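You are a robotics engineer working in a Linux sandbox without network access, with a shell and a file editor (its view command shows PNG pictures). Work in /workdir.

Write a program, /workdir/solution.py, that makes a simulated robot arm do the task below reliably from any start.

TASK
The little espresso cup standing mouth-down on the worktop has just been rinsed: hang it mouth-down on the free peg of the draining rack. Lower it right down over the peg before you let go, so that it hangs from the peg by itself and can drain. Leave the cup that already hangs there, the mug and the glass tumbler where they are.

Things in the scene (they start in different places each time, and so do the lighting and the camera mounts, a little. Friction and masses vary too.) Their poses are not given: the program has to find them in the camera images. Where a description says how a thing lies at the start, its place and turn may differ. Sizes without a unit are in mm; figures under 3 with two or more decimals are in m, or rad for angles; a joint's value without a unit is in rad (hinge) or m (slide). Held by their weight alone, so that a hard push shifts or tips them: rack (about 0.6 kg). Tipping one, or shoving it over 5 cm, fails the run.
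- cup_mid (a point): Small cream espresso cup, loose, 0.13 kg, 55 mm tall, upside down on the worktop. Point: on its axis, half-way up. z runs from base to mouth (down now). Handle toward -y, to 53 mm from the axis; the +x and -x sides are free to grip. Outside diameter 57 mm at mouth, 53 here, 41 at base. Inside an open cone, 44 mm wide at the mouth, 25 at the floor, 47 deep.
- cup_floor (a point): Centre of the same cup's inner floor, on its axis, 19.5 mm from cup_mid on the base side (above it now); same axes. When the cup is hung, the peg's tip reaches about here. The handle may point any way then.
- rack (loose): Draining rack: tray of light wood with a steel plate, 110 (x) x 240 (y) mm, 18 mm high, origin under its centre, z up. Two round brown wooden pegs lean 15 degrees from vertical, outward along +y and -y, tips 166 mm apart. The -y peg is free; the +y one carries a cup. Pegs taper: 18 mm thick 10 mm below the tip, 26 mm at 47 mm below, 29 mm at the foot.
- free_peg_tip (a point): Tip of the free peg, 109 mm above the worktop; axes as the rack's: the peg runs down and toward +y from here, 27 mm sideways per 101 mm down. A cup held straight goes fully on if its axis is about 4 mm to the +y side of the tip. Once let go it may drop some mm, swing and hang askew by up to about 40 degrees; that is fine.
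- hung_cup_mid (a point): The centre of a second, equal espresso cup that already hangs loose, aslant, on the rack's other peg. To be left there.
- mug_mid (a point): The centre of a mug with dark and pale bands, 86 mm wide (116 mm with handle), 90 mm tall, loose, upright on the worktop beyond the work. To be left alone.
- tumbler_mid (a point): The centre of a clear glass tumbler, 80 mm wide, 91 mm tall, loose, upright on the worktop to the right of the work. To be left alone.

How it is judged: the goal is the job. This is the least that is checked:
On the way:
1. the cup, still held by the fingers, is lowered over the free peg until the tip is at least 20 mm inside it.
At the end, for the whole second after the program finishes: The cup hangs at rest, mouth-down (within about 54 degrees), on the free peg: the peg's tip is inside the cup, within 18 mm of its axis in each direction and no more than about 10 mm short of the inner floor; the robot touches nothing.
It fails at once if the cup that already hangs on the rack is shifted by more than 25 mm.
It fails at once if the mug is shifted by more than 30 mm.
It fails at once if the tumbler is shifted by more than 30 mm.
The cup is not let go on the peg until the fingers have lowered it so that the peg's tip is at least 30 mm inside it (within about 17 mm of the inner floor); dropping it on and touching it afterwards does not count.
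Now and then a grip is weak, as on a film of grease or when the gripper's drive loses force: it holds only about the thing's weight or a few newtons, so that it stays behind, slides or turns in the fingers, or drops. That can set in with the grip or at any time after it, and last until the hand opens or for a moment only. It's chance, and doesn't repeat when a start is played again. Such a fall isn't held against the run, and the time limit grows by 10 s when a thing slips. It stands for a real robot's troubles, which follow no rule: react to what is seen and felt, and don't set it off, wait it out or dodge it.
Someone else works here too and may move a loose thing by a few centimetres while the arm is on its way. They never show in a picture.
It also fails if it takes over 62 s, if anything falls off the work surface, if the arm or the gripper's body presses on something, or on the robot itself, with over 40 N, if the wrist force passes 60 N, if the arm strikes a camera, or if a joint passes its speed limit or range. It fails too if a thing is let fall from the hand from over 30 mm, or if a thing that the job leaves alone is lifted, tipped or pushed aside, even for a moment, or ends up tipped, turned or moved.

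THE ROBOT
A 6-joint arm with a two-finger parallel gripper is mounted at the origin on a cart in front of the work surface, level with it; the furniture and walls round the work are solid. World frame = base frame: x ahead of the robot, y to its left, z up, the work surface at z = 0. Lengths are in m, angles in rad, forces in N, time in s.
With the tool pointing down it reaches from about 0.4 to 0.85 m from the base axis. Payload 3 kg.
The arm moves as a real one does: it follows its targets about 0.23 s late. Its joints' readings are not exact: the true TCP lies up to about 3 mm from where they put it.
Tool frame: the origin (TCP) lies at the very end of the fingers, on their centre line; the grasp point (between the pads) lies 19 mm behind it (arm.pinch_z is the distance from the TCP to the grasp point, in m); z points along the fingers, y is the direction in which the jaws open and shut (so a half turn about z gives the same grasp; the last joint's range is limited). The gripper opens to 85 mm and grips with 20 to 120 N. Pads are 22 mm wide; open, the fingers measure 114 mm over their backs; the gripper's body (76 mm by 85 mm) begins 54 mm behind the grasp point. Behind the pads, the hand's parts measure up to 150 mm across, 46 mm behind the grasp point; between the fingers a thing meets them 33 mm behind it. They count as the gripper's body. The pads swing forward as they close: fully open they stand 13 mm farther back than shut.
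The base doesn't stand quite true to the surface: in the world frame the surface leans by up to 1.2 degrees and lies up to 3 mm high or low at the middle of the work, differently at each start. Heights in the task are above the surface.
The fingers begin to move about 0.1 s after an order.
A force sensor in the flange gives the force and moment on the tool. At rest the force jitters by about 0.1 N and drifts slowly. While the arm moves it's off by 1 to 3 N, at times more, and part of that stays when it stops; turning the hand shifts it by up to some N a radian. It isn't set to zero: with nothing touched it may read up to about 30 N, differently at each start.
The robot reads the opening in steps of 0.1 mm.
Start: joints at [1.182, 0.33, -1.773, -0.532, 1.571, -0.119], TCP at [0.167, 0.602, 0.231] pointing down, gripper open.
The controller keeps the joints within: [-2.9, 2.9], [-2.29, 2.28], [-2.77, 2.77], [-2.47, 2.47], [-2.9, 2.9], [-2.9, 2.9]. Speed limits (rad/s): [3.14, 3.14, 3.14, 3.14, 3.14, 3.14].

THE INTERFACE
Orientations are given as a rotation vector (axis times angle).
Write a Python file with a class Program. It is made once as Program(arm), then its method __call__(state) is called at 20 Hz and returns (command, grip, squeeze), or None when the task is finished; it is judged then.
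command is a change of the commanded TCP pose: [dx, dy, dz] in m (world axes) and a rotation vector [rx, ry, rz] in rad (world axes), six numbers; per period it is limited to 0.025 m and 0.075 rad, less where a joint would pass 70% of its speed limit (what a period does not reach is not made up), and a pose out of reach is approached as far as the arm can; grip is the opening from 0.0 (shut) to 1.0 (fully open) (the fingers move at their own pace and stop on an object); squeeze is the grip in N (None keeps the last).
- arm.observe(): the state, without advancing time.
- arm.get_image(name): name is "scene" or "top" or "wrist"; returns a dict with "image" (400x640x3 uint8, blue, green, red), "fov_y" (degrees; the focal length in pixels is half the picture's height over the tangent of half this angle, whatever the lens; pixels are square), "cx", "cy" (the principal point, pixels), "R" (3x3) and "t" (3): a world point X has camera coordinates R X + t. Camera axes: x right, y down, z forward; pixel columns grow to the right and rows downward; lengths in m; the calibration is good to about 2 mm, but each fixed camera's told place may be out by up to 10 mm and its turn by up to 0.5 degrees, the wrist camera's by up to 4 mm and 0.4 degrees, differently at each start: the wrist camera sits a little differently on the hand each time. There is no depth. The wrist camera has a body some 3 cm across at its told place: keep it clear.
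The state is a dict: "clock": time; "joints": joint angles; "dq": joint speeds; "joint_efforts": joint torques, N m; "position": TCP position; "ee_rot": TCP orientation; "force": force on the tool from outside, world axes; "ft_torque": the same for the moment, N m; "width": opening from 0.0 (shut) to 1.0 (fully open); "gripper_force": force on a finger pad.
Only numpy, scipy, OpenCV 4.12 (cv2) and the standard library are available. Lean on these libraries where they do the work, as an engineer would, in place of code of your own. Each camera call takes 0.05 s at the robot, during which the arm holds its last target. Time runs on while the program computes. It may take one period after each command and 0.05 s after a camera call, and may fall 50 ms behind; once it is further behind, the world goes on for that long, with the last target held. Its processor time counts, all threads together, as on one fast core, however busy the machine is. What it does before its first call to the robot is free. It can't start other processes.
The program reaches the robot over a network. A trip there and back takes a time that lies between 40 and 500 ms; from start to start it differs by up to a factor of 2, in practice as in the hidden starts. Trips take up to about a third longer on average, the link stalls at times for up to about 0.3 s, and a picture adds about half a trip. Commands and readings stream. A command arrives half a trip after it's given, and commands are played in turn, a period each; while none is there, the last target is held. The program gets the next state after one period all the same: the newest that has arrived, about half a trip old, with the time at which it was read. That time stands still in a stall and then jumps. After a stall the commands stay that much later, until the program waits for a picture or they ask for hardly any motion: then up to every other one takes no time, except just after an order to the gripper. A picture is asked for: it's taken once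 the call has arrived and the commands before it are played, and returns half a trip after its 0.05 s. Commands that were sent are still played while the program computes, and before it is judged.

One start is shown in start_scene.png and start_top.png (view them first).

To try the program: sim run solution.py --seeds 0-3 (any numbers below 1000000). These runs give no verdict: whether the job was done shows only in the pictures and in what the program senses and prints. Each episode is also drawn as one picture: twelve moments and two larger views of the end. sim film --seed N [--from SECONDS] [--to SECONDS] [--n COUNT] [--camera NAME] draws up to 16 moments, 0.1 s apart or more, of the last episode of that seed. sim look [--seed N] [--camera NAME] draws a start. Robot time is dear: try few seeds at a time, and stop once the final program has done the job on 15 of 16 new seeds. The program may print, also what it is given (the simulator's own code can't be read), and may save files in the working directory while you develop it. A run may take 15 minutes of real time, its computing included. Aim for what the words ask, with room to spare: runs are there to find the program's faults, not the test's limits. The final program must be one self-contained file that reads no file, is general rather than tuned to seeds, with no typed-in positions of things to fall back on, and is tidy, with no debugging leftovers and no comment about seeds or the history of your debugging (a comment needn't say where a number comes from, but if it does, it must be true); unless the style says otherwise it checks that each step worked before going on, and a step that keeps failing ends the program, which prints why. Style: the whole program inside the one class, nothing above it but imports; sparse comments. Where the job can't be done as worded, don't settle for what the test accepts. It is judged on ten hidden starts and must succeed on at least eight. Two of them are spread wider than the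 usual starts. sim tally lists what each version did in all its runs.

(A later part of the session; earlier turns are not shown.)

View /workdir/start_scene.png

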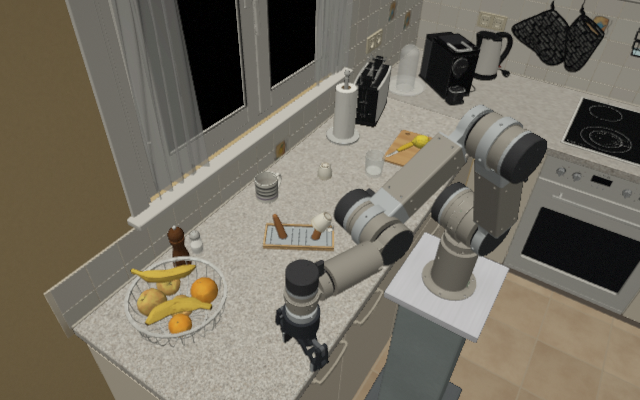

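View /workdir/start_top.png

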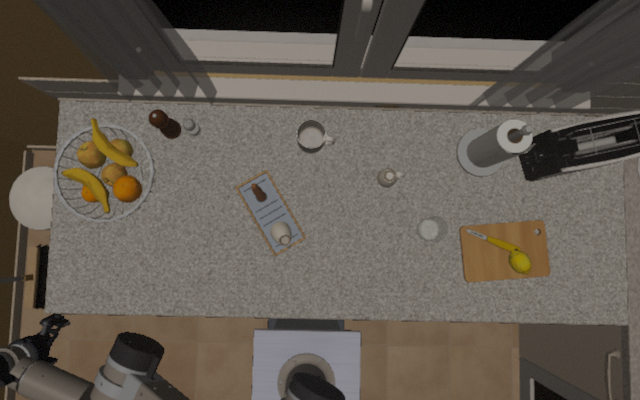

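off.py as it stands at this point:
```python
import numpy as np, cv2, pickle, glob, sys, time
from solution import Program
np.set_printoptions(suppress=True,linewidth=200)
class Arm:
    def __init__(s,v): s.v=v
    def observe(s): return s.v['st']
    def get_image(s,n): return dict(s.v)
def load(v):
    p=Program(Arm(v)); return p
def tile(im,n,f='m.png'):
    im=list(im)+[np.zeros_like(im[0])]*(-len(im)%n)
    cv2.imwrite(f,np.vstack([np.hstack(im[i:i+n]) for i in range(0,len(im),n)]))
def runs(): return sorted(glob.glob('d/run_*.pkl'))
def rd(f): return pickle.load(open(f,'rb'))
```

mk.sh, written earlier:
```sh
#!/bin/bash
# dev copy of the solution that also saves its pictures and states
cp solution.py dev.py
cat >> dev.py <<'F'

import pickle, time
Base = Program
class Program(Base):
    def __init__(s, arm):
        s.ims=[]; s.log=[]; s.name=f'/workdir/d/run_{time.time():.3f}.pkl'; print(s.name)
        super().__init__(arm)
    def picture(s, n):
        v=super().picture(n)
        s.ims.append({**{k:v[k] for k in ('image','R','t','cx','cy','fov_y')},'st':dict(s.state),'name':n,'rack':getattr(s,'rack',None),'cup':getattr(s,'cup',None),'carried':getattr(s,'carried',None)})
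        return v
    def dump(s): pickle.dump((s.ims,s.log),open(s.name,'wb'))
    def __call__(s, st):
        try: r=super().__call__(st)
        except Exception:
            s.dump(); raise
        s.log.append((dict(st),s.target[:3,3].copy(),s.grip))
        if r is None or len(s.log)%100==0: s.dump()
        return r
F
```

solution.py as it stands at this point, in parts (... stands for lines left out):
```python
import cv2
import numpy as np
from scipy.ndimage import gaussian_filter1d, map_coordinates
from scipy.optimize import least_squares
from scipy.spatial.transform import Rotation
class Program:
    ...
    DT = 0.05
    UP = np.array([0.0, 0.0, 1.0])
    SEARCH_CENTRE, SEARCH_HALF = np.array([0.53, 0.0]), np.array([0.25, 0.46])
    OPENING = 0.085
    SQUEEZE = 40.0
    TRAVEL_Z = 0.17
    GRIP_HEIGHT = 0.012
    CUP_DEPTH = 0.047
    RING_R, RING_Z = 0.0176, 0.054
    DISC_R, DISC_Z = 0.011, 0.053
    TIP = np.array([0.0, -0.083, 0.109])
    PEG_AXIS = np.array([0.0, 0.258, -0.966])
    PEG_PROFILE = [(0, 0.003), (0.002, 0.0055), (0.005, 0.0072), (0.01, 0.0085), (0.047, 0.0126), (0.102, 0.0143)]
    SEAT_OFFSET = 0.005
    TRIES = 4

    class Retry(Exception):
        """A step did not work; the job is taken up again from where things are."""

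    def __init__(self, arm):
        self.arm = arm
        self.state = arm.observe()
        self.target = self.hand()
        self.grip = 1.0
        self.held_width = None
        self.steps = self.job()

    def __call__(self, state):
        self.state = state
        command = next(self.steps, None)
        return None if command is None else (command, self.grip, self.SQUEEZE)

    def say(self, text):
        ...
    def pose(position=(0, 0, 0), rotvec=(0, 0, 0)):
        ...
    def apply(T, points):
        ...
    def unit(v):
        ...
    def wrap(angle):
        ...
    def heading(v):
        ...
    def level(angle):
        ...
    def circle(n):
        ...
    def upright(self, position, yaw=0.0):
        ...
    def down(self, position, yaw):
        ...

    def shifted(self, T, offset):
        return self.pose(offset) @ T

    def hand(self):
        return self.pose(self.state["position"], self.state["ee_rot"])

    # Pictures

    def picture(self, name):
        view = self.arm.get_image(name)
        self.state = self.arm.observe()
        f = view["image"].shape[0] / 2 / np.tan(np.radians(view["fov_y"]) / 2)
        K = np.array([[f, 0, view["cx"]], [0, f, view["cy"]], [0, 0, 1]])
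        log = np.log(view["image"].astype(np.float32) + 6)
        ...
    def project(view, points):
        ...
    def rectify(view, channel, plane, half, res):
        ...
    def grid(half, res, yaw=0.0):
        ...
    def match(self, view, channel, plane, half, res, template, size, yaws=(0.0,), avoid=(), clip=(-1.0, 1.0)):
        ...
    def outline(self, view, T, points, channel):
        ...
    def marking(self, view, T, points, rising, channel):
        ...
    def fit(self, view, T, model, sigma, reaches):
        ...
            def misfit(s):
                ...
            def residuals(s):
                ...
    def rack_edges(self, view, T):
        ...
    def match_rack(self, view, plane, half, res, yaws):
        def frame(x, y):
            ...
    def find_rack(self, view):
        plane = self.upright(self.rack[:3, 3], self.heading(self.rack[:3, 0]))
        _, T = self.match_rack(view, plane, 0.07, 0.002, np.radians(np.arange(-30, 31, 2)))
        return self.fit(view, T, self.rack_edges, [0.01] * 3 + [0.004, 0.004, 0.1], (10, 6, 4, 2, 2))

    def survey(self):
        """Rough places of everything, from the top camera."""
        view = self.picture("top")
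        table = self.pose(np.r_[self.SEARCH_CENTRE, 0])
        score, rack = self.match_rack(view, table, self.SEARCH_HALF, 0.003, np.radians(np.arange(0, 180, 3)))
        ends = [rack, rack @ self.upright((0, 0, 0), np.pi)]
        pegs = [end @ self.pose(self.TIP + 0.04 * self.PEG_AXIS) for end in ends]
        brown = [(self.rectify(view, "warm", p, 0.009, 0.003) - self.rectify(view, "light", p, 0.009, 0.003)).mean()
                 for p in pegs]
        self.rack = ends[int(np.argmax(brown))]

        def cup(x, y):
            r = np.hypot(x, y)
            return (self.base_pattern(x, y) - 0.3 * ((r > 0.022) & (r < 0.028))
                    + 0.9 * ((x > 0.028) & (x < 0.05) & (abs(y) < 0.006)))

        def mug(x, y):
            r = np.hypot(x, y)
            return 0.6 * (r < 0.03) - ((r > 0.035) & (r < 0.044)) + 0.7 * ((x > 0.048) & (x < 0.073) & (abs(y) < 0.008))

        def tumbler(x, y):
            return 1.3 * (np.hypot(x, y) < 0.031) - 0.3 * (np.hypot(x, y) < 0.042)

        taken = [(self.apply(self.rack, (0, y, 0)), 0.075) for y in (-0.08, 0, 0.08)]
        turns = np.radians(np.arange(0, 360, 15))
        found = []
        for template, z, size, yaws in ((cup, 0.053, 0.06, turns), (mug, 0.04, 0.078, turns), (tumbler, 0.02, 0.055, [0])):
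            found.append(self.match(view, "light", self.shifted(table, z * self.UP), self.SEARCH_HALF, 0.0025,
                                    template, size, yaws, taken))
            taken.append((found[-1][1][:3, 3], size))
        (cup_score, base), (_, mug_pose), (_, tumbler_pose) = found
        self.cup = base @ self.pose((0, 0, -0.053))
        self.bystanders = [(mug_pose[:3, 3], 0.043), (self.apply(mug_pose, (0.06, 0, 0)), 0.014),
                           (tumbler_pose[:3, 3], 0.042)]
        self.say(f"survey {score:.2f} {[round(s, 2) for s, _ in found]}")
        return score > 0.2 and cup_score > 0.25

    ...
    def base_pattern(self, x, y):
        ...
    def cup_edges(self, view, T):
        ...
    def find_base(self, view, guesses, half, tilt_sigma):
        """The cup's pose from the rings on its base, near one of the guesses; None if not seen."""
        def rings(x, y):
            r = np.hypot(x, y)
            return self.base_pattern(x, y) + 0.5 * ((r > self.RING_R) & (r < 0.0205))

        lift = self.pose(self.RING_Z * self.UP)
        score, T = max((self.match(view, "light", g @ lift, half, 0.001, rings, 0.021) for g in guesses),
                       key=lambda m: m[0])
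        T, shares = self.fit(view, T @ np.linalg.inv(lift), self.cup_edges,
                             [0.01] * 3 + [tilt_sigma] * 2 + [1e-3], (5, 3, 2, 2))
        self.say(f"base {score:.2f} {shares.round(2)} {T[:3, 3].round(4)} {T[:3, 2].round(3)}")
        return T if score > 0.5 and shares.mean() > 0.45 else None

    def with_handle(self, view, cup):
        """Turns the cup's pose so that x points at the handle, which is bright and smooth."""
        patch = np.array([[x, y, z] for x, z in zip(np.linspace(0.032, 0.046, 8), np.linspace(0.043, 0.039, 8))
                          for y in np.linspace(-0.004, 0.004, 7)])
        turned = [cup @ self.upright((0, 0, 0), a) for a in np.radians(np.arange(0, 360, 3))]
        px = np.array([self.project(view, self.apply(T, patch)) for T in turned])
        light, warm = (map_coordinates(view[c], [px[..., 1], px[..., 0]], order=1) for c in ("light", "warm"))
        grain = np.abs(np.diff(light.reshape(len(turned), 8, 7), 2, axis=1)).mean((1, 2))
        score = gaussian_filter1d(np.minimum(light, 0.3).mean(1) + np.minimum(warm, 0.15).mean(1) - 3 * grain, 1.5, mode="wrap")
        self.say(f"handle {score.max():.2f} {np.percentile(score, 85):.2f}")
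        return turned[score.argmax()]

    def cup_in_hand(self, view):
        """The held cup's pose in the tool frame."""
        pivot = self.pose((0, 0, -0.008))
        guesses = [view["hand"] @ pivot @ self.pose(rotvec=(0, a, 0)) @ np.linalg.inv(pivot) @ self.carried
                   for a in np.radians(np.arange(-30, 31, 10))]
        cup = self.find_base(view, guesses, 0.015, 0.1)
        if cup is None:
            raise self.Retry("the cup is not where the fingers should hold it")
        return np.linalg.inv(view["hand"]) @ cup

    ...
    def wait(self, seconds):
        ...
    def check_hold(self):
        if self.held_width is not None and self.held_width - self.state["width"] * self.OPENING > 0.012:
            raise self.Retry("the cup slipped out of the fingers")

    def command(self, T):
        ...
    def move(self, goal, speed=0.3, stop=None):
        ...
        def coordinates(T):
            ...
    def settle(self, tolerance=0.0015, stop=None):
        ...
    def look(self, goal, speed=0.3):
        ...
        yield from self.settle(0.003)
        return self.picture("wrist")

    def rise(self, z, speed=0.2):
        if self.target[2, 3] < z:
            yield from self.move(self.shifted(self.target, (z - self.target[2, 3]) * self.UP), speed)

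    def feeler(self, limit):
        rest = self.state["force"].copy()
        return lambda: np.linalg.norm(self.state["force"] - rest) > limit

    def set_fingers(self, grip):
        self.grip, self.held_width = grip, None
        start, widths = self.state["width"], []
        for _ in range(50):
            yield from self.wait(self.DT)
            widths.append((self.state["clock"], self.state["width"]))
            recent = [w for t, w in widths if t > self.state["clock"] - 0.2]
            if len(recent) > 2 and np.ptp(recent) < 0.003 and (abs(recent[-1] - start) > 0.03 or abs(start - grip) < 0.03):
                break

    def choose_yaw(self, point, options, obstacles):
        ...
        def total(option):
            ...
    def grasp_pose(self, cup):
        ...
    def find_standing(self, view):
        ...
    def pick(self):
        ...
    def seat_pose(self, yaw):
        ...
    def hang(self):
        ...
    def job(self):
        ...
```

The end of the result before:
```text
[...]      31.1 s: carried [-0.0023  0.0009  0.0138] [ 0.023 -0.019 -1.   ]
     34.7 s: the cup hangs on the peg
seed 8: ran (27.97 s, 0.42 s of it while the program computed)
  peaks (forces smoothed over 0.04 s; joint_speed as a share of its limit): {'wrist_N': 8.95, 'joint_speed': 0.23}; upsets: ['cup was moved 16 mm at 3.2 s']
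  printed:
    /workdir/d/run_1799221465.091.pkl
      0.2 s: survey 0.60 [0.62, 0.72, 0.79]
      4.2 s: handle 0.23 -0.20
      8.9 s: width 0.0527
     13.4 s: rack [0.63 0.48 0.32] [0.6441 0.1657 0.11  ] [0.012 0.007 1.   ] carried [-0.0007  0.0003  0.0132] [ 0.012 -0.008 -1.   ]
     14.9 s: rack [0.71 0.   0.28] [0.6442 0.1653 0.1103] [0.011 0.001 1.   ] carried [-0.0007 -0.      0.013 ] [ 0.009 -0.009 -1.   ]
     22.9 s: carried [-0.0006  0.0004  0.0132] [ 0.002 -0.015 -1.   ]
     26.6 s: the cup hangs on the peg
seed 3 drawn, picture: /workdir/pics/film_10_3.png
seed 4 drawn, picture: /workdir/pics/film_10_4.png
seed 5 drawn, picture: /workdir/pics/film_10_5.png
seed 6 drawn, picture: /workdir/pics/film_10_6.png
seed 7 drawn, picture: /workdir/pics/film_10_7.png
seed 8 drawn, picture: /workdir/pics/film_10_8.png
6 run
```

```bash
cd /workdir; python3 -c "
from off import *
ims,log=rd('d/run_1799221461.777.pkl')
for st,p,g in log:
    if 7.8<st['clock']<10.2 or 16.7<st['clock']<18.6: print(round(st['clock'],2),p[2].round(4),st['position'][2].round(4),st['force'].round(1),g,round(st['width']*85,1),round(st['gripper_force'],1))
tile([v['image'] for v in ims[2:6]+rd('d/run_1799221465.091.pkl')[0][4:9]],3)"; sim tally
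```

View /workdir/m.png

```text
7.84 0.0118 0.0124 [-1.2 -8.6  1. ] 0.0 85.0 0.0
7.89 0.0118 0.0124 [-1.3 -8.5  1.5] 0.0 85.0 0.0
7.94 0.0118 0.0123 [-1.3 -8.5  1.3] 0.0 85.0 0.0
7.99 0.0118 0.0123 [-1.6 -8.8  1.5] 0.0 85.0 0.0
8.04 0.0118 0.0123 [-1.  -8.8  1.2] 0.0 85.0 0.0
8.09 0.0118 0.0123 [-1.3 -8.8  0.8] 0.0 85.0 0.0
8.14 0.0118 0.0123 [-1.2 -8.9  1. ] 0.0 80.5 0.0
8.19 0.0118 0.0123 [-1.8 -8.8  0.9] 0.0 74.0 0.0
8.23 0.0118 0.0123 [-1.4 -9.   0.6] 0.0 68.3 0.0
8.29 0.0118 0.0123 [-1.2 -9.4  0.5] 0.0 59.9 0.0
8.34 0.0118 0.0125 [-6.8 -7.3 24. ] 0.0 52.8 40.2
8.38 0.0118 0.0128 [-1.3 -9.1  5.6] 0.0 52.6 41.0
8.43 0.0118 0.0128 [-1.1 -8.7  6.6] 0.0 52.6 40.9
8.49 0.013 0.0128 [-1.2 -8.8  6.5] 0.0 52.6 40.9
8.86 0.0154 0.0128 [-1.1 -9.1  0.8] 0.0 54.4 2.9
8.92 0.019 0.0128 [-1.1 -9.   0.7] 0.0 54.4 2.9
8.97 0.0238 0.0128 [-1.1 -9.   0.6] 0.0 54.4 2.9
9.02 0.0298 0.0128 [-1.2 -8.7  0.9] 0.0 54.4 2.9
9.05 0.037 0.0128 [-0.8 -8.8  0.8] 0.0 54.4 2.9
9.12 0.0441 0.0128 [-1.1 -9.   0.8] 0.0 54.4 2.9
9.17 0.0513 0.0128 [-0.4 -9.  -0.3] 0.0 54.4 2.9
9.22 0.0585 0.0137 [-0.8 -9.5 -0.5] 0.0 54.4 1.7
9.27 0.0657 0.0163 [-1.5 -8.8 -1. ] 0.0 54.0 1.1
9.32 0.0729 0.0214 [-0.6 -8.8 -0.3] 0.0 53.0 2.0
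9.36 0.0801 0.0249 [-2.  -9.1  0.3] 0.0 52.1 2.7
9.4 0.0873 0.0299 [-1.8 -8.2  1.8] 0.0 49.5 2.7
9.47 0.0945 0.038 [-2.  -8.9  1.5] 0.0 44.7 2.8
9.51 0.1017 0.0431 [-1.2 -8.7  1.8] 0.0 41.3 3.0
9.57 0.1017 0.0504 [-1.2 -8.1  2.7] 1.0 34.6 2.5
9.88 0.1017 0.088 [-0.7 -8.9  1.1] 1.0 0.0 0.0
9.95 0.1017 0.0937 [-0.9 -8.9  1.4] 1.0 0.0 0.0
9.99 0.1017 0.0959 [-1.1 -8.4  0.7] 1.0 0.0 0.0
10.04 0.1017 0.0978 [-0.8 -8.4  0.7] 1.0 0.0 0.0
10.08 0.1017 0.099 [-1.2 -8.6  0.1] 1.0 0.0 0.0
10.13 0.1017 0.0999 [-1.3 -8.2 -0.2] 1.0 4.7 0.0
10.19 0.1017 0.1007 [-1.8 -8.9 -0.3] 1.0 13.2 0.0
16.73 0.0118 0.0124 [-1.6 -8.8  0.6] 0.0 85.0 0.0
16.79 0.0118 0.0123 [-1.3 -8.8  0.7] 0.0 85.0 0.0
16.83 0.0118 0.0123 [-0.9 -8.9  0.6] 0.0 85.0 0.0
16.88 0.0118 0.0124 [-0.9 -9.   0.6] 0.0 85.0 0.0
16.94 0.0118 0.0124 [-1.5 -9.2  0.6] 0.0 81.6 0.0
16.99 0.0118 0.0124 [-1.3 -9.1  0.7] 0.0 75.2 0.0
17.04 0.0118 0.0124 [-1.3 -9.3  0.5] 0.0 68.3 0.0
17.09 0.0118 0.0124 [-1.2 -9.5  0.6] 0.0 61.2 0.0
17.13 0.0118 0.0124 [ 0.1 -9.9  0.7] 0.0 55.1 1.1
17.18 0.0118 0.0129 [-1.8 -8.9  6.4] 0.0 52.6 41.0
17.24 0.0118 0.0129 [-1.8 -8.8  6.6] 0.0 52.6 40.9
17.29 0.0118 0.0129 [-1.6 -9.   6.7] 0.0 52.6 40.9
17.34 0.013 0.0129 [-1.8 -8.9  6.6] 0.0 52.6 40.9
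17.67 0.0154 0.0128 [-1.8 -8.8  6.5] 0.0 52.6 40.9
17.71 0.019 0.0129 [-1.7 -9.   6.5] 0.0 52.6 40.9
17.77 0.0238 0.0128 [-1.8 -9.   6.5] 0.0 52.6 40.9
17.8 0.0298 0.0129 [-2.  -8.9  6.8] 0.0 52.6 40.9
17.87 0.037 0.0129 [-1.6 -8.9  6.3] 0.0 52.6 40.9
17.92 0.0442 0.0129 [-1.8 -8.6  6.4] 0.0 52.6 40.9
17.97 0.0514 0.0129 [-1.3 -8.9  5.2] 0.0 52.6 40.9
18.02 0.0586 0.014 [-1.3 -8.5 -0.2] 0.0 52.5 41.8
18.07 0.0657 0.0164 [-1.2 -8.7 -1.3] 0.0 52.5 41.8
18.12 0.0729 0.0213 [-1.9 -8.1 -1.7] 0.0 52.5 41.8
18.17 0.0801 0.0258 [-0.7 -8.3 -1.6] 0.0 52.5 41.8
18.23 0.0873 0.0329 [-0.9 -8.8 -0.4] 0.0 52.5 41.8
18.27 0.0945 0.0382 [-0.2 -9.  -0.9] 0.0 52.5 41.8
18.32 0.1017 0.0448 [-1.8 -8.6 -0.9] 0.0 52.5 41.8
18.36 0.1089 0.0504 [-2.1 -8.6 -0.9] 0.0 52.5 41.8
18.42 0.1161 0.0582 [-1.4 -9.1 -0.9] 0.0 52.5 41.8
18.47 0.1233 0.0649 [-1.4 -8.  -0.5] 0.0 52.5 41.8
18.51 0.1305 0.0703 [-0.9 -8.8 -0.6] 0.0 52.5 41.8
18.57 0.1376 0.0775 [-1.9 -9.  -0.7] 0.0 52.5 41.8
version 1, p0.py: 1 runs, on seeds 1; peak wrist force 0 N, highest fall 0 mm, largest shift of a thing to be left alone 0 mm
version 2, p1.py: 1 runs, on seeds 1; peak wrist force 2 N, highest fall 0 mm, largest shift of a thing to be left alone 0 mm
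version 3, dev.py: 8 runs, on seeds 1-8; peak wrist force 13 N, highest fall 0 mm, largest shift of a thing to be left alone 0 mm
The program as it stands hasn't run.
```

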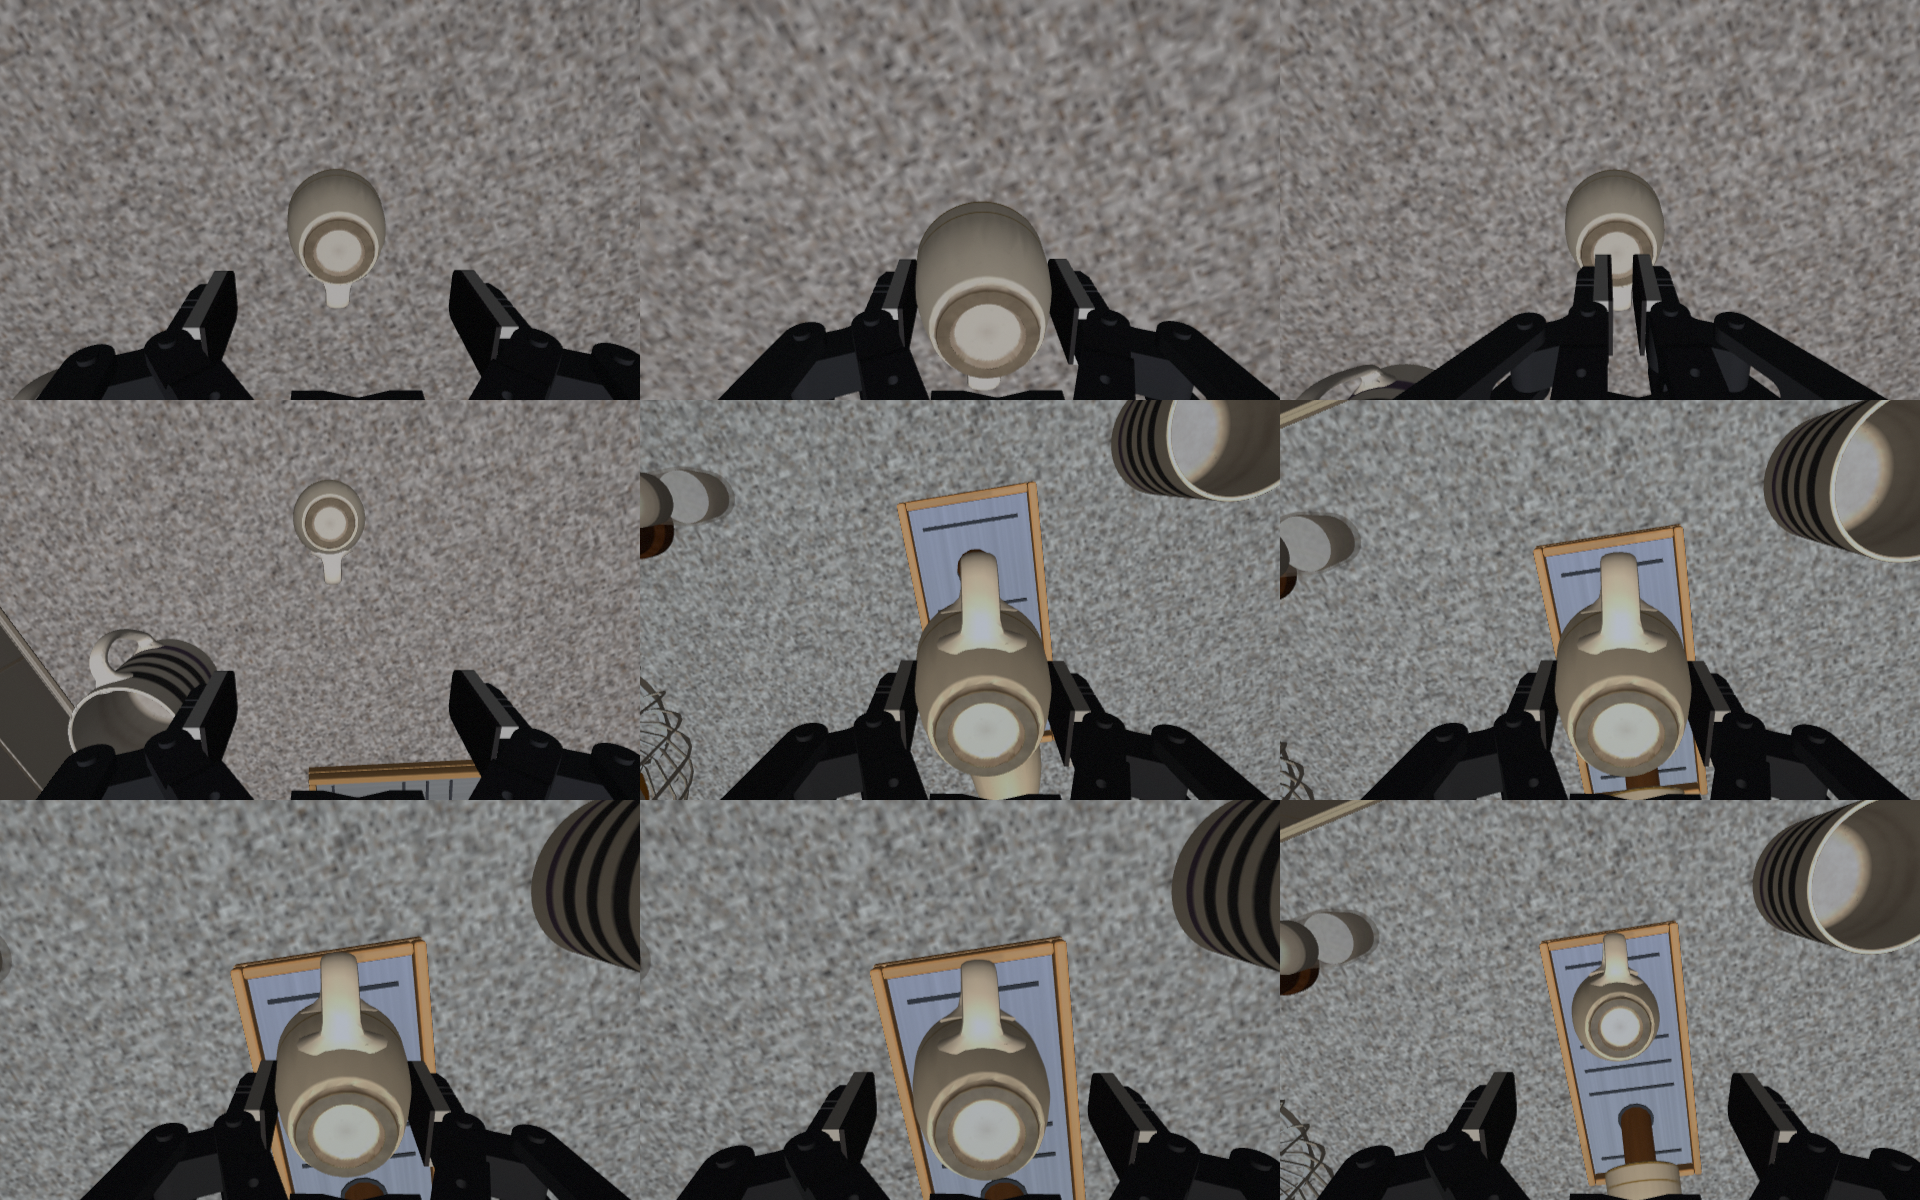

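```bash
cd /workdir; python3 - <<'E'
s=open('solution.py').read()
head,tail=s.split("    # The job\n")
def rep(a,b):
    global head
    assert head.count(a)==1,a
    head=head.replace(a,b)
rep('''    TRIES = 4
''','''    TRIES = 5
    TIME_LIMIT = 60.0
''')
rep('''        self.target = self.hand()
        self.grip = 1.0
        self.held_width = None
''','''        self.home = self.target = self.hand()
        self.grip = 1.0
        self.deadline = self.TIME_LIMIT
        self.rack = self.cup = self.bystanders = None
        self.pick_spot = self.carried = self.held_width = None
        self.lowered = False
''')
rep('''        self.state = state
        command''','''        self.state = state
        if state["clock"] > self.deadline:
            self.say("giving up: out of time")
            return None
        command''')
rep('''    def __init__(self, arm):''','''    class Slip(Retry):
        """The grip gave way."""

    def __init__(self, arm):''')
rep('''        plane = self.upright(self.rack[:3, 3], self.heading(self.rack[:3, 0]))
        _, T = self.match_rack(view, plane, 0.07, 0.002, np.radians(np.arange(-30, 31, 2)))
        return self.fit(view, T, self.rack_edges, [0.01] * 3 + [0.004, 0.004, 0.1], (10, 6, 4, 2, 2))
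''','''        """The rack's pose in a wrist picture, near where it was last seen; None if not seen."""
        plane = self.upright(self.rack[:3, 3], self.heading(self.rack[:3, 0]))
        _, matched = self.match_rack(view, plane, 0.07, 0.002, np.radians(np.arange(-30, 31, 2)))
        T, (tray, peg, slots) = self.fit(view, matched, self.rack_edges, [0.01] * 3 + [0.004, 0.004, 0.1], (10, 6, 4, 2, 2))
        self.say(f"DBG rack {np.round([tray, peg, slots], 2)} {self.apply(T, self.TIP).round(4)} {T[:3, 2].round(3)}")
        return T if tray > 0.35 and slots > 0.15 and abs(T[2, 3]) < 0.02 else None

    def tip(self):
        return self.apply(self.rack, self.TIP)
''')
rep('''        self.say(f"survey {score:.2f} {[round(s, 2) for s, _ in found]}")
        return score > 0.2 and cup_score > 0.25''','''        self.say(f"DBG survey {score:.2f} {[round(s, 2) for s, _ in found]}")
        return score > 0.25 and cup_score > 0.25''')
rep("(mug, 0.04, 0.078, turns)","(mug, 0.055, 0.078, turns)")
rep('''        self.say(f"base {score''','''        self.say(f"DBG base {score''')
rep('''self.say(f"handle''','''self.say(f"DBG handle''')
a=head.index("    def cup_in_hand"); b=head.index("    # Motion")
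head=head[:a]+'''    def find_standing(self, view, near, half):
        cup = self.find_base(view, [self.upright(near)], half, 0.002)
        return cup if cup is not None and abs(cup[2, 3]) < 0.03 else None

    def find_hanging(self, view):
        """The pose of a cup on the free peg, however askew; None if there is none."""
        tilts = [np.zeros(3)] + [a * d for a, n in ((0.3, 6), (0.6, 10)) for d in self.circle(n)]
        guesses = [self.pose(self.tip(), tilt) @ self.pose(-self.CUP_DEPTH * self.UP) for tilt in tilts]
        cup = self.find_base(view, guesses, 0.025, 0.2)
        if cup is None:
            return None
        tip = self.apply(np.linalg.inv(cup), self.tip())
        self.say(f"DBG tip in cup {tip.round(4)}")
        return cup if np.hypot(*tip[:2]) < 0.025 and 0 < tip[2] < 0.06 else None

    def find_carried(self, view):
        """Updates the held cup's pose in the tool frame, as it may slide or turn in the fingers."""
        pivot = self.pose((0, 0, -0.008))
        guesses = [view["hand"] @ pivot @ self.pose(rotvec=(0, a, 0)) @ np.linalg.inv(pivot) @ self.carried
                   for a in np.radians(np.arange(-40, 41, 10))]
        cup = self.find_base(view, guesses, 0.025, 0.1)
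        carried = None if cup is None else np.linalg.inv(view["hand"]) @ cup
        if carried is None or carried[2, 2] > -0.75 or np.linalg.norm(carried[:3, 3]) > 0.055:
            raise self.Retry("the cup does not sit right in the fingers")
        self.carried = carried
        self.say(f"DBG carried {self.carried[:3, 3].round(4)} {self.carried[:3, 2].round(3)}")

'''+head[b:]
rep('''        if self.held_width is not None and self.held_width - self.state["width"] * self.OPENING > 0.012:
            raise self.Retry("the cup slipped out of the fingers")
''','''        if self.held_width is not None and abs(self.held_width - self.gap()) > 0.0025:
            raise self.Slip("the cup slipped in the fingers")
''')
rep('''    # Pictures
''','''    def gap(self):
        return self.state["width"] * self.OPENING

    # Pictures
''')
rep('''    def feeler(self''','''    def halt(self):
        """Stops; on the way down, takes back the travel that was still to come."""
        ahead = self.hand()[2, 3] + 0.003 - self.target[2, 3]
        if ahead > 0.003:
            for _ in range(3):
                yield self.command(self.shifted(self.target, min(ahead / 3, 0.02) * self.UP))
        yield from self.settle()

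    def feeler(self''')
rep('''    def set_fingers(self''','''    def lower(self, goal, speed, limit):
        """Moves to a pose; False if the force changed by more than the limit on the way."""
        touched = self.feeler(limit)
        if (yield from self.move(goal, speed, touched)) and (yield from self.settle(stop=touched)):
            return True
        yield from self.halt()
        return False

    def touch_down(self, step, count):
        """Steps down until the load meets something; False if it does not."""
        touched = self.feeler(3)
        for _ in range(count):
            yield from self.move(self.shifted(self.target, -step * self.UP))
            if not (yield from self.settle(0.6 * step, touched)):
                return True
            yield from self.wait(0.15)
            if touched():
                return True
        return False

    def set_fingers(self''')
tail='''    # The job

    def grasp_pose(self, cup, on_peg):
        obstacles = self.bystanders + [(self.apply(self.rack, (0, 0.085, 0)), 0.045)]
        if not on_peg:
            obstacles.append((self.apply(self.rack, (0, -0.075, 0)), 0.02))
        handle = self.heading(cup[:3, 0])
        options = [(handle + side + skew, cost + abs(skew)) for side, cost in ((np.pi, 0), (0, 0.3))
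                   for skew in np.radians(np.arange(-40, 41, 5))]
        yaw = self.choose_yaw(cup[:3, 3], options, obstacles)
        return cup @ self.down(self.GRIP_HEIGHT * self.UP, yaw - handle)

    def look_at(self, point, yaw, z):
        """A wrist picture from nearly straight above a point."""
        yield from self.rise(self.TRAVEL_Z)
        return (yield from self.look(self.down(np.r_[point[:2], z] - 0.05 * self.level(yaw), yaw), 0.4))

    def inspect_peg(self):
        """Looks at the free peg with the hand empty: the pose of the cup on it, or None."""
        view = yield from self.look_at(self.tip(), self.heading(self.target[:3, 0]), self.TRAVEL_Z + 0.02)
        rack = self.find_rack(view)
        self.rack = self.rack if rack is None else rack
        cup = self.find_hanging(view)
        return None if cup is None else self.with_handle(view, cup)

    def inspect_worktop(self):
        """Looks where the cup should stand: its pose, or None."""
        yaw = self.heading(self.grasp_pose(self.cup, False)[:3, 0])
        view = yield from self.look_at(self.cup[:3, 3], yaw, self.TRAVEL_Z)
        cup = self.find_standing(view, self.cup[:3, 3], 0.11)
        return None if cup is None else self.with_handle(view, cup)

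    def locate(self):
        """Looks for a cup that is not on the peg: where it was last, then over the whole worktop."""
        cup = yield from self.inspect_worktop()
        if cup is None:
            yield from self.move(self.home, 0.4)
            yield from self.settle(0.02)
            if self.survey():
                cup = yield from self.inspect_worktop()
        return cup

    def pick(self, cup, on_peg):
        self.cup, self.lowered = cup, False
        grasp = self.grasp_pose(cup, on_peg)
        if not on_peg:
            yield from self.move(grasp @ self.pose((0, 0, -0.13)))
        view = yield from self.look(grasp @ self.pose((0, 0, -0.06)), 0.12)
        seen = self.find_hanging(view) if on_peg else self.find_standing(view, cup[:3, 3], 0.06)
        if seen is None or np.linalg.norm(seen[:2, 3] - cup[:2, 3]) > 0.01:
            raise self.Retry("the cup is no longer where it was")
        grasp = self.shifted(grasp, seen[:3, 3] - cup[:3, 3])
        yield from self.move(grasp @ self.pose((0, 0, -0.05)), 0.07)
        if not (yield from self.lower(grasp, 0.06, 10)):
            raise self.Retry("the fingers met something on the way down")
        for _ in range(2):
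            yield from self.set_fingers(0.0)
            gap, firm = self.gap(), self.state["gripper_force"] > 0.4 * self.SQUEEZE
            if firm and 0.047 < gap < 0.06:
                break
            yield from self.set_fingers(1.0)
        else:
            raise self.Retry(f"no firm grip on the cup's sides (fingers {1000 * gap:.0f} mm apart)")
        self.held_width, self.carried = gap, np.linalg.inv(grasp) @ seen
        if on_peg:
            yield from self.move(self.shifted(grasp, -0.06 * self.rack[:3, :3] @ self.PEG_AXIS), 0.05)
        else:
            self.pick_spot = seen[:3, 3]

    def holding_pose(self, mouth, yaw):
        """The hand's pose that has the held cup straight, with its mouth at a point."""
        hand = self.down((0, 0, 0), yaw)
        axis = hand[:3, :3] @ self.carried[:3, 2]
        hand = self.pose(rotvec=Rotation.align_vectors(self.UP, axis)[0].as_rotvec()) @ hand
        return self.shifted(hand, mouth - self.apply(hand, self.carried[:3, 3]))

    def seat(self):
        """Where the mouth of a straight cup is when it is fully down on the peg."""
        return self.apply(self.rack, self.TIP + (0, self.SEAT_OFFSET, -self.CUP_DEPTH))

    def line_up(self):
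        """Brings the cup over the peg, until a picture shows both in line; returns the hand's yaw."""
        height = self.TRAVEL_Z - self.GRIP_HEIGHT
        yield from self.rise(height + self.carried[2, 3], 0.15)
        along = self.heading(self.rack[:3, 1])
        options = [(along + side + skew, cost + 0.5 * abs(skew)) for side, cost in ((0, 0), (np.pi, 0.1))
                   for skew in np.radians(np.arange(-90, 91, 10))]
        yaw = self.choose_yaw(self.tip(), options, self.bystanders)
        aside = np.r_[self.tip()[:2], height] - 0.05 * self.level(yaw)
        view = yield from self.look(self.holding_pose(aside, yaw), 0.25)
        for _ in range(4):
            self.find_carried(view)
            rack = self.find_rack(view)
            if rack is None:
                aside = aside + 0.03 * self.UP - 0.015 * self.level(yaw)
                yield from self.rise(self.TRAVEL_Z)
                view = yield from self.look(self.holding_pose(aside, yaw), 0.15)
                continue
            self.rack = rack
            cup = view["hand"] @ self.carried
            if np.linalg.norm(cup[:2, 3] - self.seat()[:2]) < 0.004 and cup[2, 2] > 0.99:
                return yaw
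            view = yield from self.look(self.holding_pose(self.seat() + (self.CUP_DEPTH + 0.015) * self.UP, yaw), 0.1)
        raise self.Retry("could not line the cup up with the peg")

    def hang(self):
        yaw = yield from self.line_up()
        seat = self.holding_pose(self.seat(), yaw)
        yield from self.move(self.holding_pose(self.seat() + (self.CUP_DEPTH + 0.008) * self.UP, yaw), 0.05)
        clear = yield from self.lower(seat, 0.028, 7)
        self.lowered = self.hand()[2, 3] - seat[2, 3] < 0.008
        if not self.lowered:
            raise self.Retry("the cup caught on the peg")
        if clear and not (yield from self.touch_down(0.0015, 6)):
            self.lowered = False
            raise self.Retry("the peg was not felt inside the cup")
        self.say(f"DBG seated {clear} {(self.hand()[:3, 3] - seat[:3, 3]).round(4)}")
        yield from self.release()

    def release(self):
        yield from self.set_fingers(1.0)
        yield from self.wait(0.3)
        yield from self.move(self.target @ self.pose((0, 0, -0.055)), 0.08)

    def set_down(self):
        """Puts a badly held cup back where it was picked up."""
        self.held_width = None
        yield from self.rise(self.TRAVEL_Z + 0.02, 0.1)
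        above = self.down(np.r_[self.pick_spot[:2], self.target[2, 3]], self.heading(self.target[:3, 0]))
        yield from self.move(above, 0.2)
        yield from self.move(self.shifted(above, (self.pick_spot[2] + 0.07 - above[2, 3]) * self.UP), 0.1)
        yield from self.settle()
        yield from self.lower(self.shifted(self.target, -0.06 * self.UP), 0.008, 4)
        self.cup = self.upright(self.pick_spot)
        yield from self.release()

    def recover(self):
        """After a failed step: keeps a cup that is still well held, and otherwise frees the hand."""
        if self.held_width is None:
            yield from self.release()
            return
        self.held_width = None
        mouth = self.apply(self.hand(), self.carried[:3, 3])
        yield from self.halt()
        yield from self.wait(0.4)
        self.cup = self.upright(np.r_[mouth[:2], self.pick_spot[2]])
        on_worktop = self.apply(self.hand(), self.carried[:3, 3])[2] < self.pick_spot[2] + 0.01
        if self.gap() < 0.004 or on_worktop or self.lowered:
            yield from self.release()
            return
        try:
            self.find_carried(self.picture("wrist"))
            self.held_width = self.gap()
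        except self.Retry as why:
            self.say(why)
            over_peg = np.linalg.norm(mouth[:2] - self.seat()[:2]) < 0.01 and mouth[2] < self.tip()[2]
            yield from self.release() if over_peg else self.set_down()

    def is_seated(self, cup):
        tip = self.apply(np.linalg.inv(cup), self.tip())
        return self.lowered and tip[2] > self.CUP_DEPTH - 0.008 and cup[2, 2] > np.cos(np.radians(50))

    def job(self):
        if not self.survey():
            self.say("giving up: the top camera does not show the rack and the cup")
            return
        failures = 0
        while failures < self.TRIES:
            try:
                if self.held_width is None:
                    at_peg = self.carried is not None and np.linalg.norm(self.target[:2, 3] - self.tip()[:2]) < 0.09
                    hanging = (yield from self.inspect_peg()) if at_peg else None
                    if hanging is not None and self.is_seated(hanging):
                        self.say("done: the cup hangs on the peg")
                        return
                    if self.lowered:
                        self.say("the cup did not stay seated on the peg")
                        failures += 1
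                    cup = hanging if hanging is not None else (yield from self.locate())
                    if cup is None:
                        self.say("giving up: the cup is neither on the peg nor standing mouth-down")
                        return
                    yield from self.pick(cup, hanging is not None)
                yield from self.hang()
            except self.Retry as why:
                self.say(why)
                failures += 1
                if isinstance(why, self.Slip):
                    self.deadline = self.TIME_LIMIT + 10
                yield from self.recover()
        self.say(f"giving up after {failures} failed steps")
'''
open('solution.py','w').write(head+tail)
E
cat >> mk.sh <<'E'
cp dev.py drop.py
cat >> drop.py <<'F'

# test only: loosens the fingers once, to rehearse a fall
import os
Logged = Program
class Program(Logged):
    t0=None; fired=None
    def __call__(s, st):
        r=super().__call__(st)
        if r is None: return r
        if s.t0 is None and s.held_width is not None:
            s.t0=st['clock']; s.when=np.random.default_rng().uniform(*eval(open('/workdir/when.txt').read()))
        if s.t0 and s.fired is None and st['clock']>s.t0+s.when:
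            s.fired=0; print('TEST DROP',round(s.when,1),st['clock'],st['position'].round(3),s.tip().round(3))
        if s.fired is not None and s.fired<4:
            s.fired+=1; return r[0],.68,r[2]
        return r
F
E
./mk.sh; echo "1.0,5.5" > when.txt; sim run drop.py --seeds 32,39,20,15
```

```text
seed 32: ran (14.2 s, 0.45 s of it while the program computed)
  peaks (forces smoothed over 0.04 s; joint_speed as a share of its limit): {'wrist_N': 1.51, 'joint_speed': 0.27}
  printed:
    /workdir/d/run_1799221765.436.pkl
      0.2 s: DBG survey 0.63 [0.46, 0.7, 0.76]
      4.5 s: DBG base 1.00 [0. 0.] [ 0.367  -0.1555  0.    ] [0. 0. 1.]
      8.5 s: DBG survey 0.63 [0.46, 0.7, 0.76]
     12.8 s: DBG base 1.00 [0. 0.] [ 0.356  -0.1665  0.    ] [0. 0. 1.]
     12.8 s: giving up: the cup is neither on the peg nor standing mouth-down
seed 39: ran (12.97 s, 0.37 s of it while the program computed)
  peaks (forces smoothed over 0.04 s; joint_speed as a share of its limit): {'wrist_N': 1.33, 'joint_speed': 0.2}
  printed:
    /workdir/d/run_1799221764.871.pkl
      0.3 s: DBG survey 0.60 [0.59, 0.73, 0.81]
      4.2 s: DBG base 0.89 [0. 0.] [0.7075 0.0465 0.    ] [0. 0. 1.]
      7.5 s: DBG survey 0.60 [0.59, 0.73, 0.82]
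     11.6 s: DBG base 0.89 [0. 0.] [0.7175 0.0385 0.    ] [0. 0. 1.]
     11.6 s: giving up: the cup is neither on the peg nor standing mouth-down
seed 20: ran (28.02 s, 0.47 s of it while the program computed)
  peaks (forces smoothed over 0.04 s; joint_speed as a share of its limit): {'wrist_N': 7.82, 'joint_speed': 0.43}; upsets: ['cup was moved 26 mm at 3.0 s']
  printed:
    /workdir/d/run_1799221765.357.pkl
      0.3 s: DBG survey 0.62 [0.44, 0.67, 0.73]
      4.4 s: DBG base 0.67 [0.87 1.  ] [ 0.5399 -0.127   0.0017] [0. 0. 1.]
      4.4 s: DBG handle 0.05 -0.22
      6.6 s: DBG base 0.71 [0.95 1.  ] [ 0.5404 -0.1275  0.0014] [-0.     0.001  1.   ]
    TEST DROP 2.5 11.9083 [0.528 0.033 0.172] [0.482 0.202 0.109]
     12.3 s: the cup slipped in the fingers
     17.2 s: DBG rack [1.   1.   0.96] [0.4858 0.2125 0.1086] [-0.006  0.012  1.   ]
     17.2 s: DBG base 0.28 [0.4  0.13] [0.4978 0.2403 0.0648] [ 0.121 -0.382  0.916]
     19.6 s: DBG base 0.71 [0. 0.] [0.4369 0.2264 0.0014] [0. 0. 1.]
     22.5 s: DBG survey 0.61 [0.35, 0.56, 0.73]
     26.6 s: DBG base 0.32 [0.13 0.  ] [ 0.6836 -0.0303  0.002 ] [-0.  0.  1.]
     26.6 s: giving up: the cup is neither on the peg nor standing mouth-down
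seed 15: stopped at 22.61 s: the force at the wrist passed 60 N (22.61 s, 0.22 s of it while the program computed)
  peaks (forces smoothed over 0.04 s; joint_speed as a share of its limit): {'wrist_N': 68.01, 'joint_speed': 0.43}
  printed:
    /workdir/d/run_1799221764.870.pkl
      0.2 s: DBG survey 0.63 [0.6, 0.75, 0.74]
      3.5 s: DBG base 0.80 [1. 1.] [ 0.5722 -0.016  -0.0014] [-0. -0.  1.]
      3.5 s: DBG handle 0.16 -0.22
      5.4 s: DBG base 0.82 [1. 1.] [ 0.5726 -0.016  -0.0014] [ 0. -0.  1.]
    TEST DROP 3.4 11.5417 [0.543 0.309 0.175] [0.493 0.362 0.109]
     11.9 s: the cup slipped in the fingers
     16.7 s: DBG rack [1.   1.   0.96] [0.496  0.352  0.1156] [-0.002 -0.012  1.   ]
     16.7 s: DBG base 0.33 [0.23 0.22] [0.4896 0.3112 0.0827] [-0.225  0.554  0.801]
     19.7 s: DBG base 0.83 [1. 1.] [0.479  0.4706 0.0055] [-0. -0.  1.]
     19.7 s: DBG handle 0.05 -0.19
seed 15 drawn, picture: /workdir/pics/film_14_15.png
seed 20 drawn, picture: /workdir/pics/film_14_20.png
seed 32 drawn, picture: /workdir/pics/film_14_32.png
seed 39 drawn, picture: /workdir/pics/film_14_39.png
4 run
```

View /workdir/pics/film_14_15.png

View /workdir/pics/film_14_20.png

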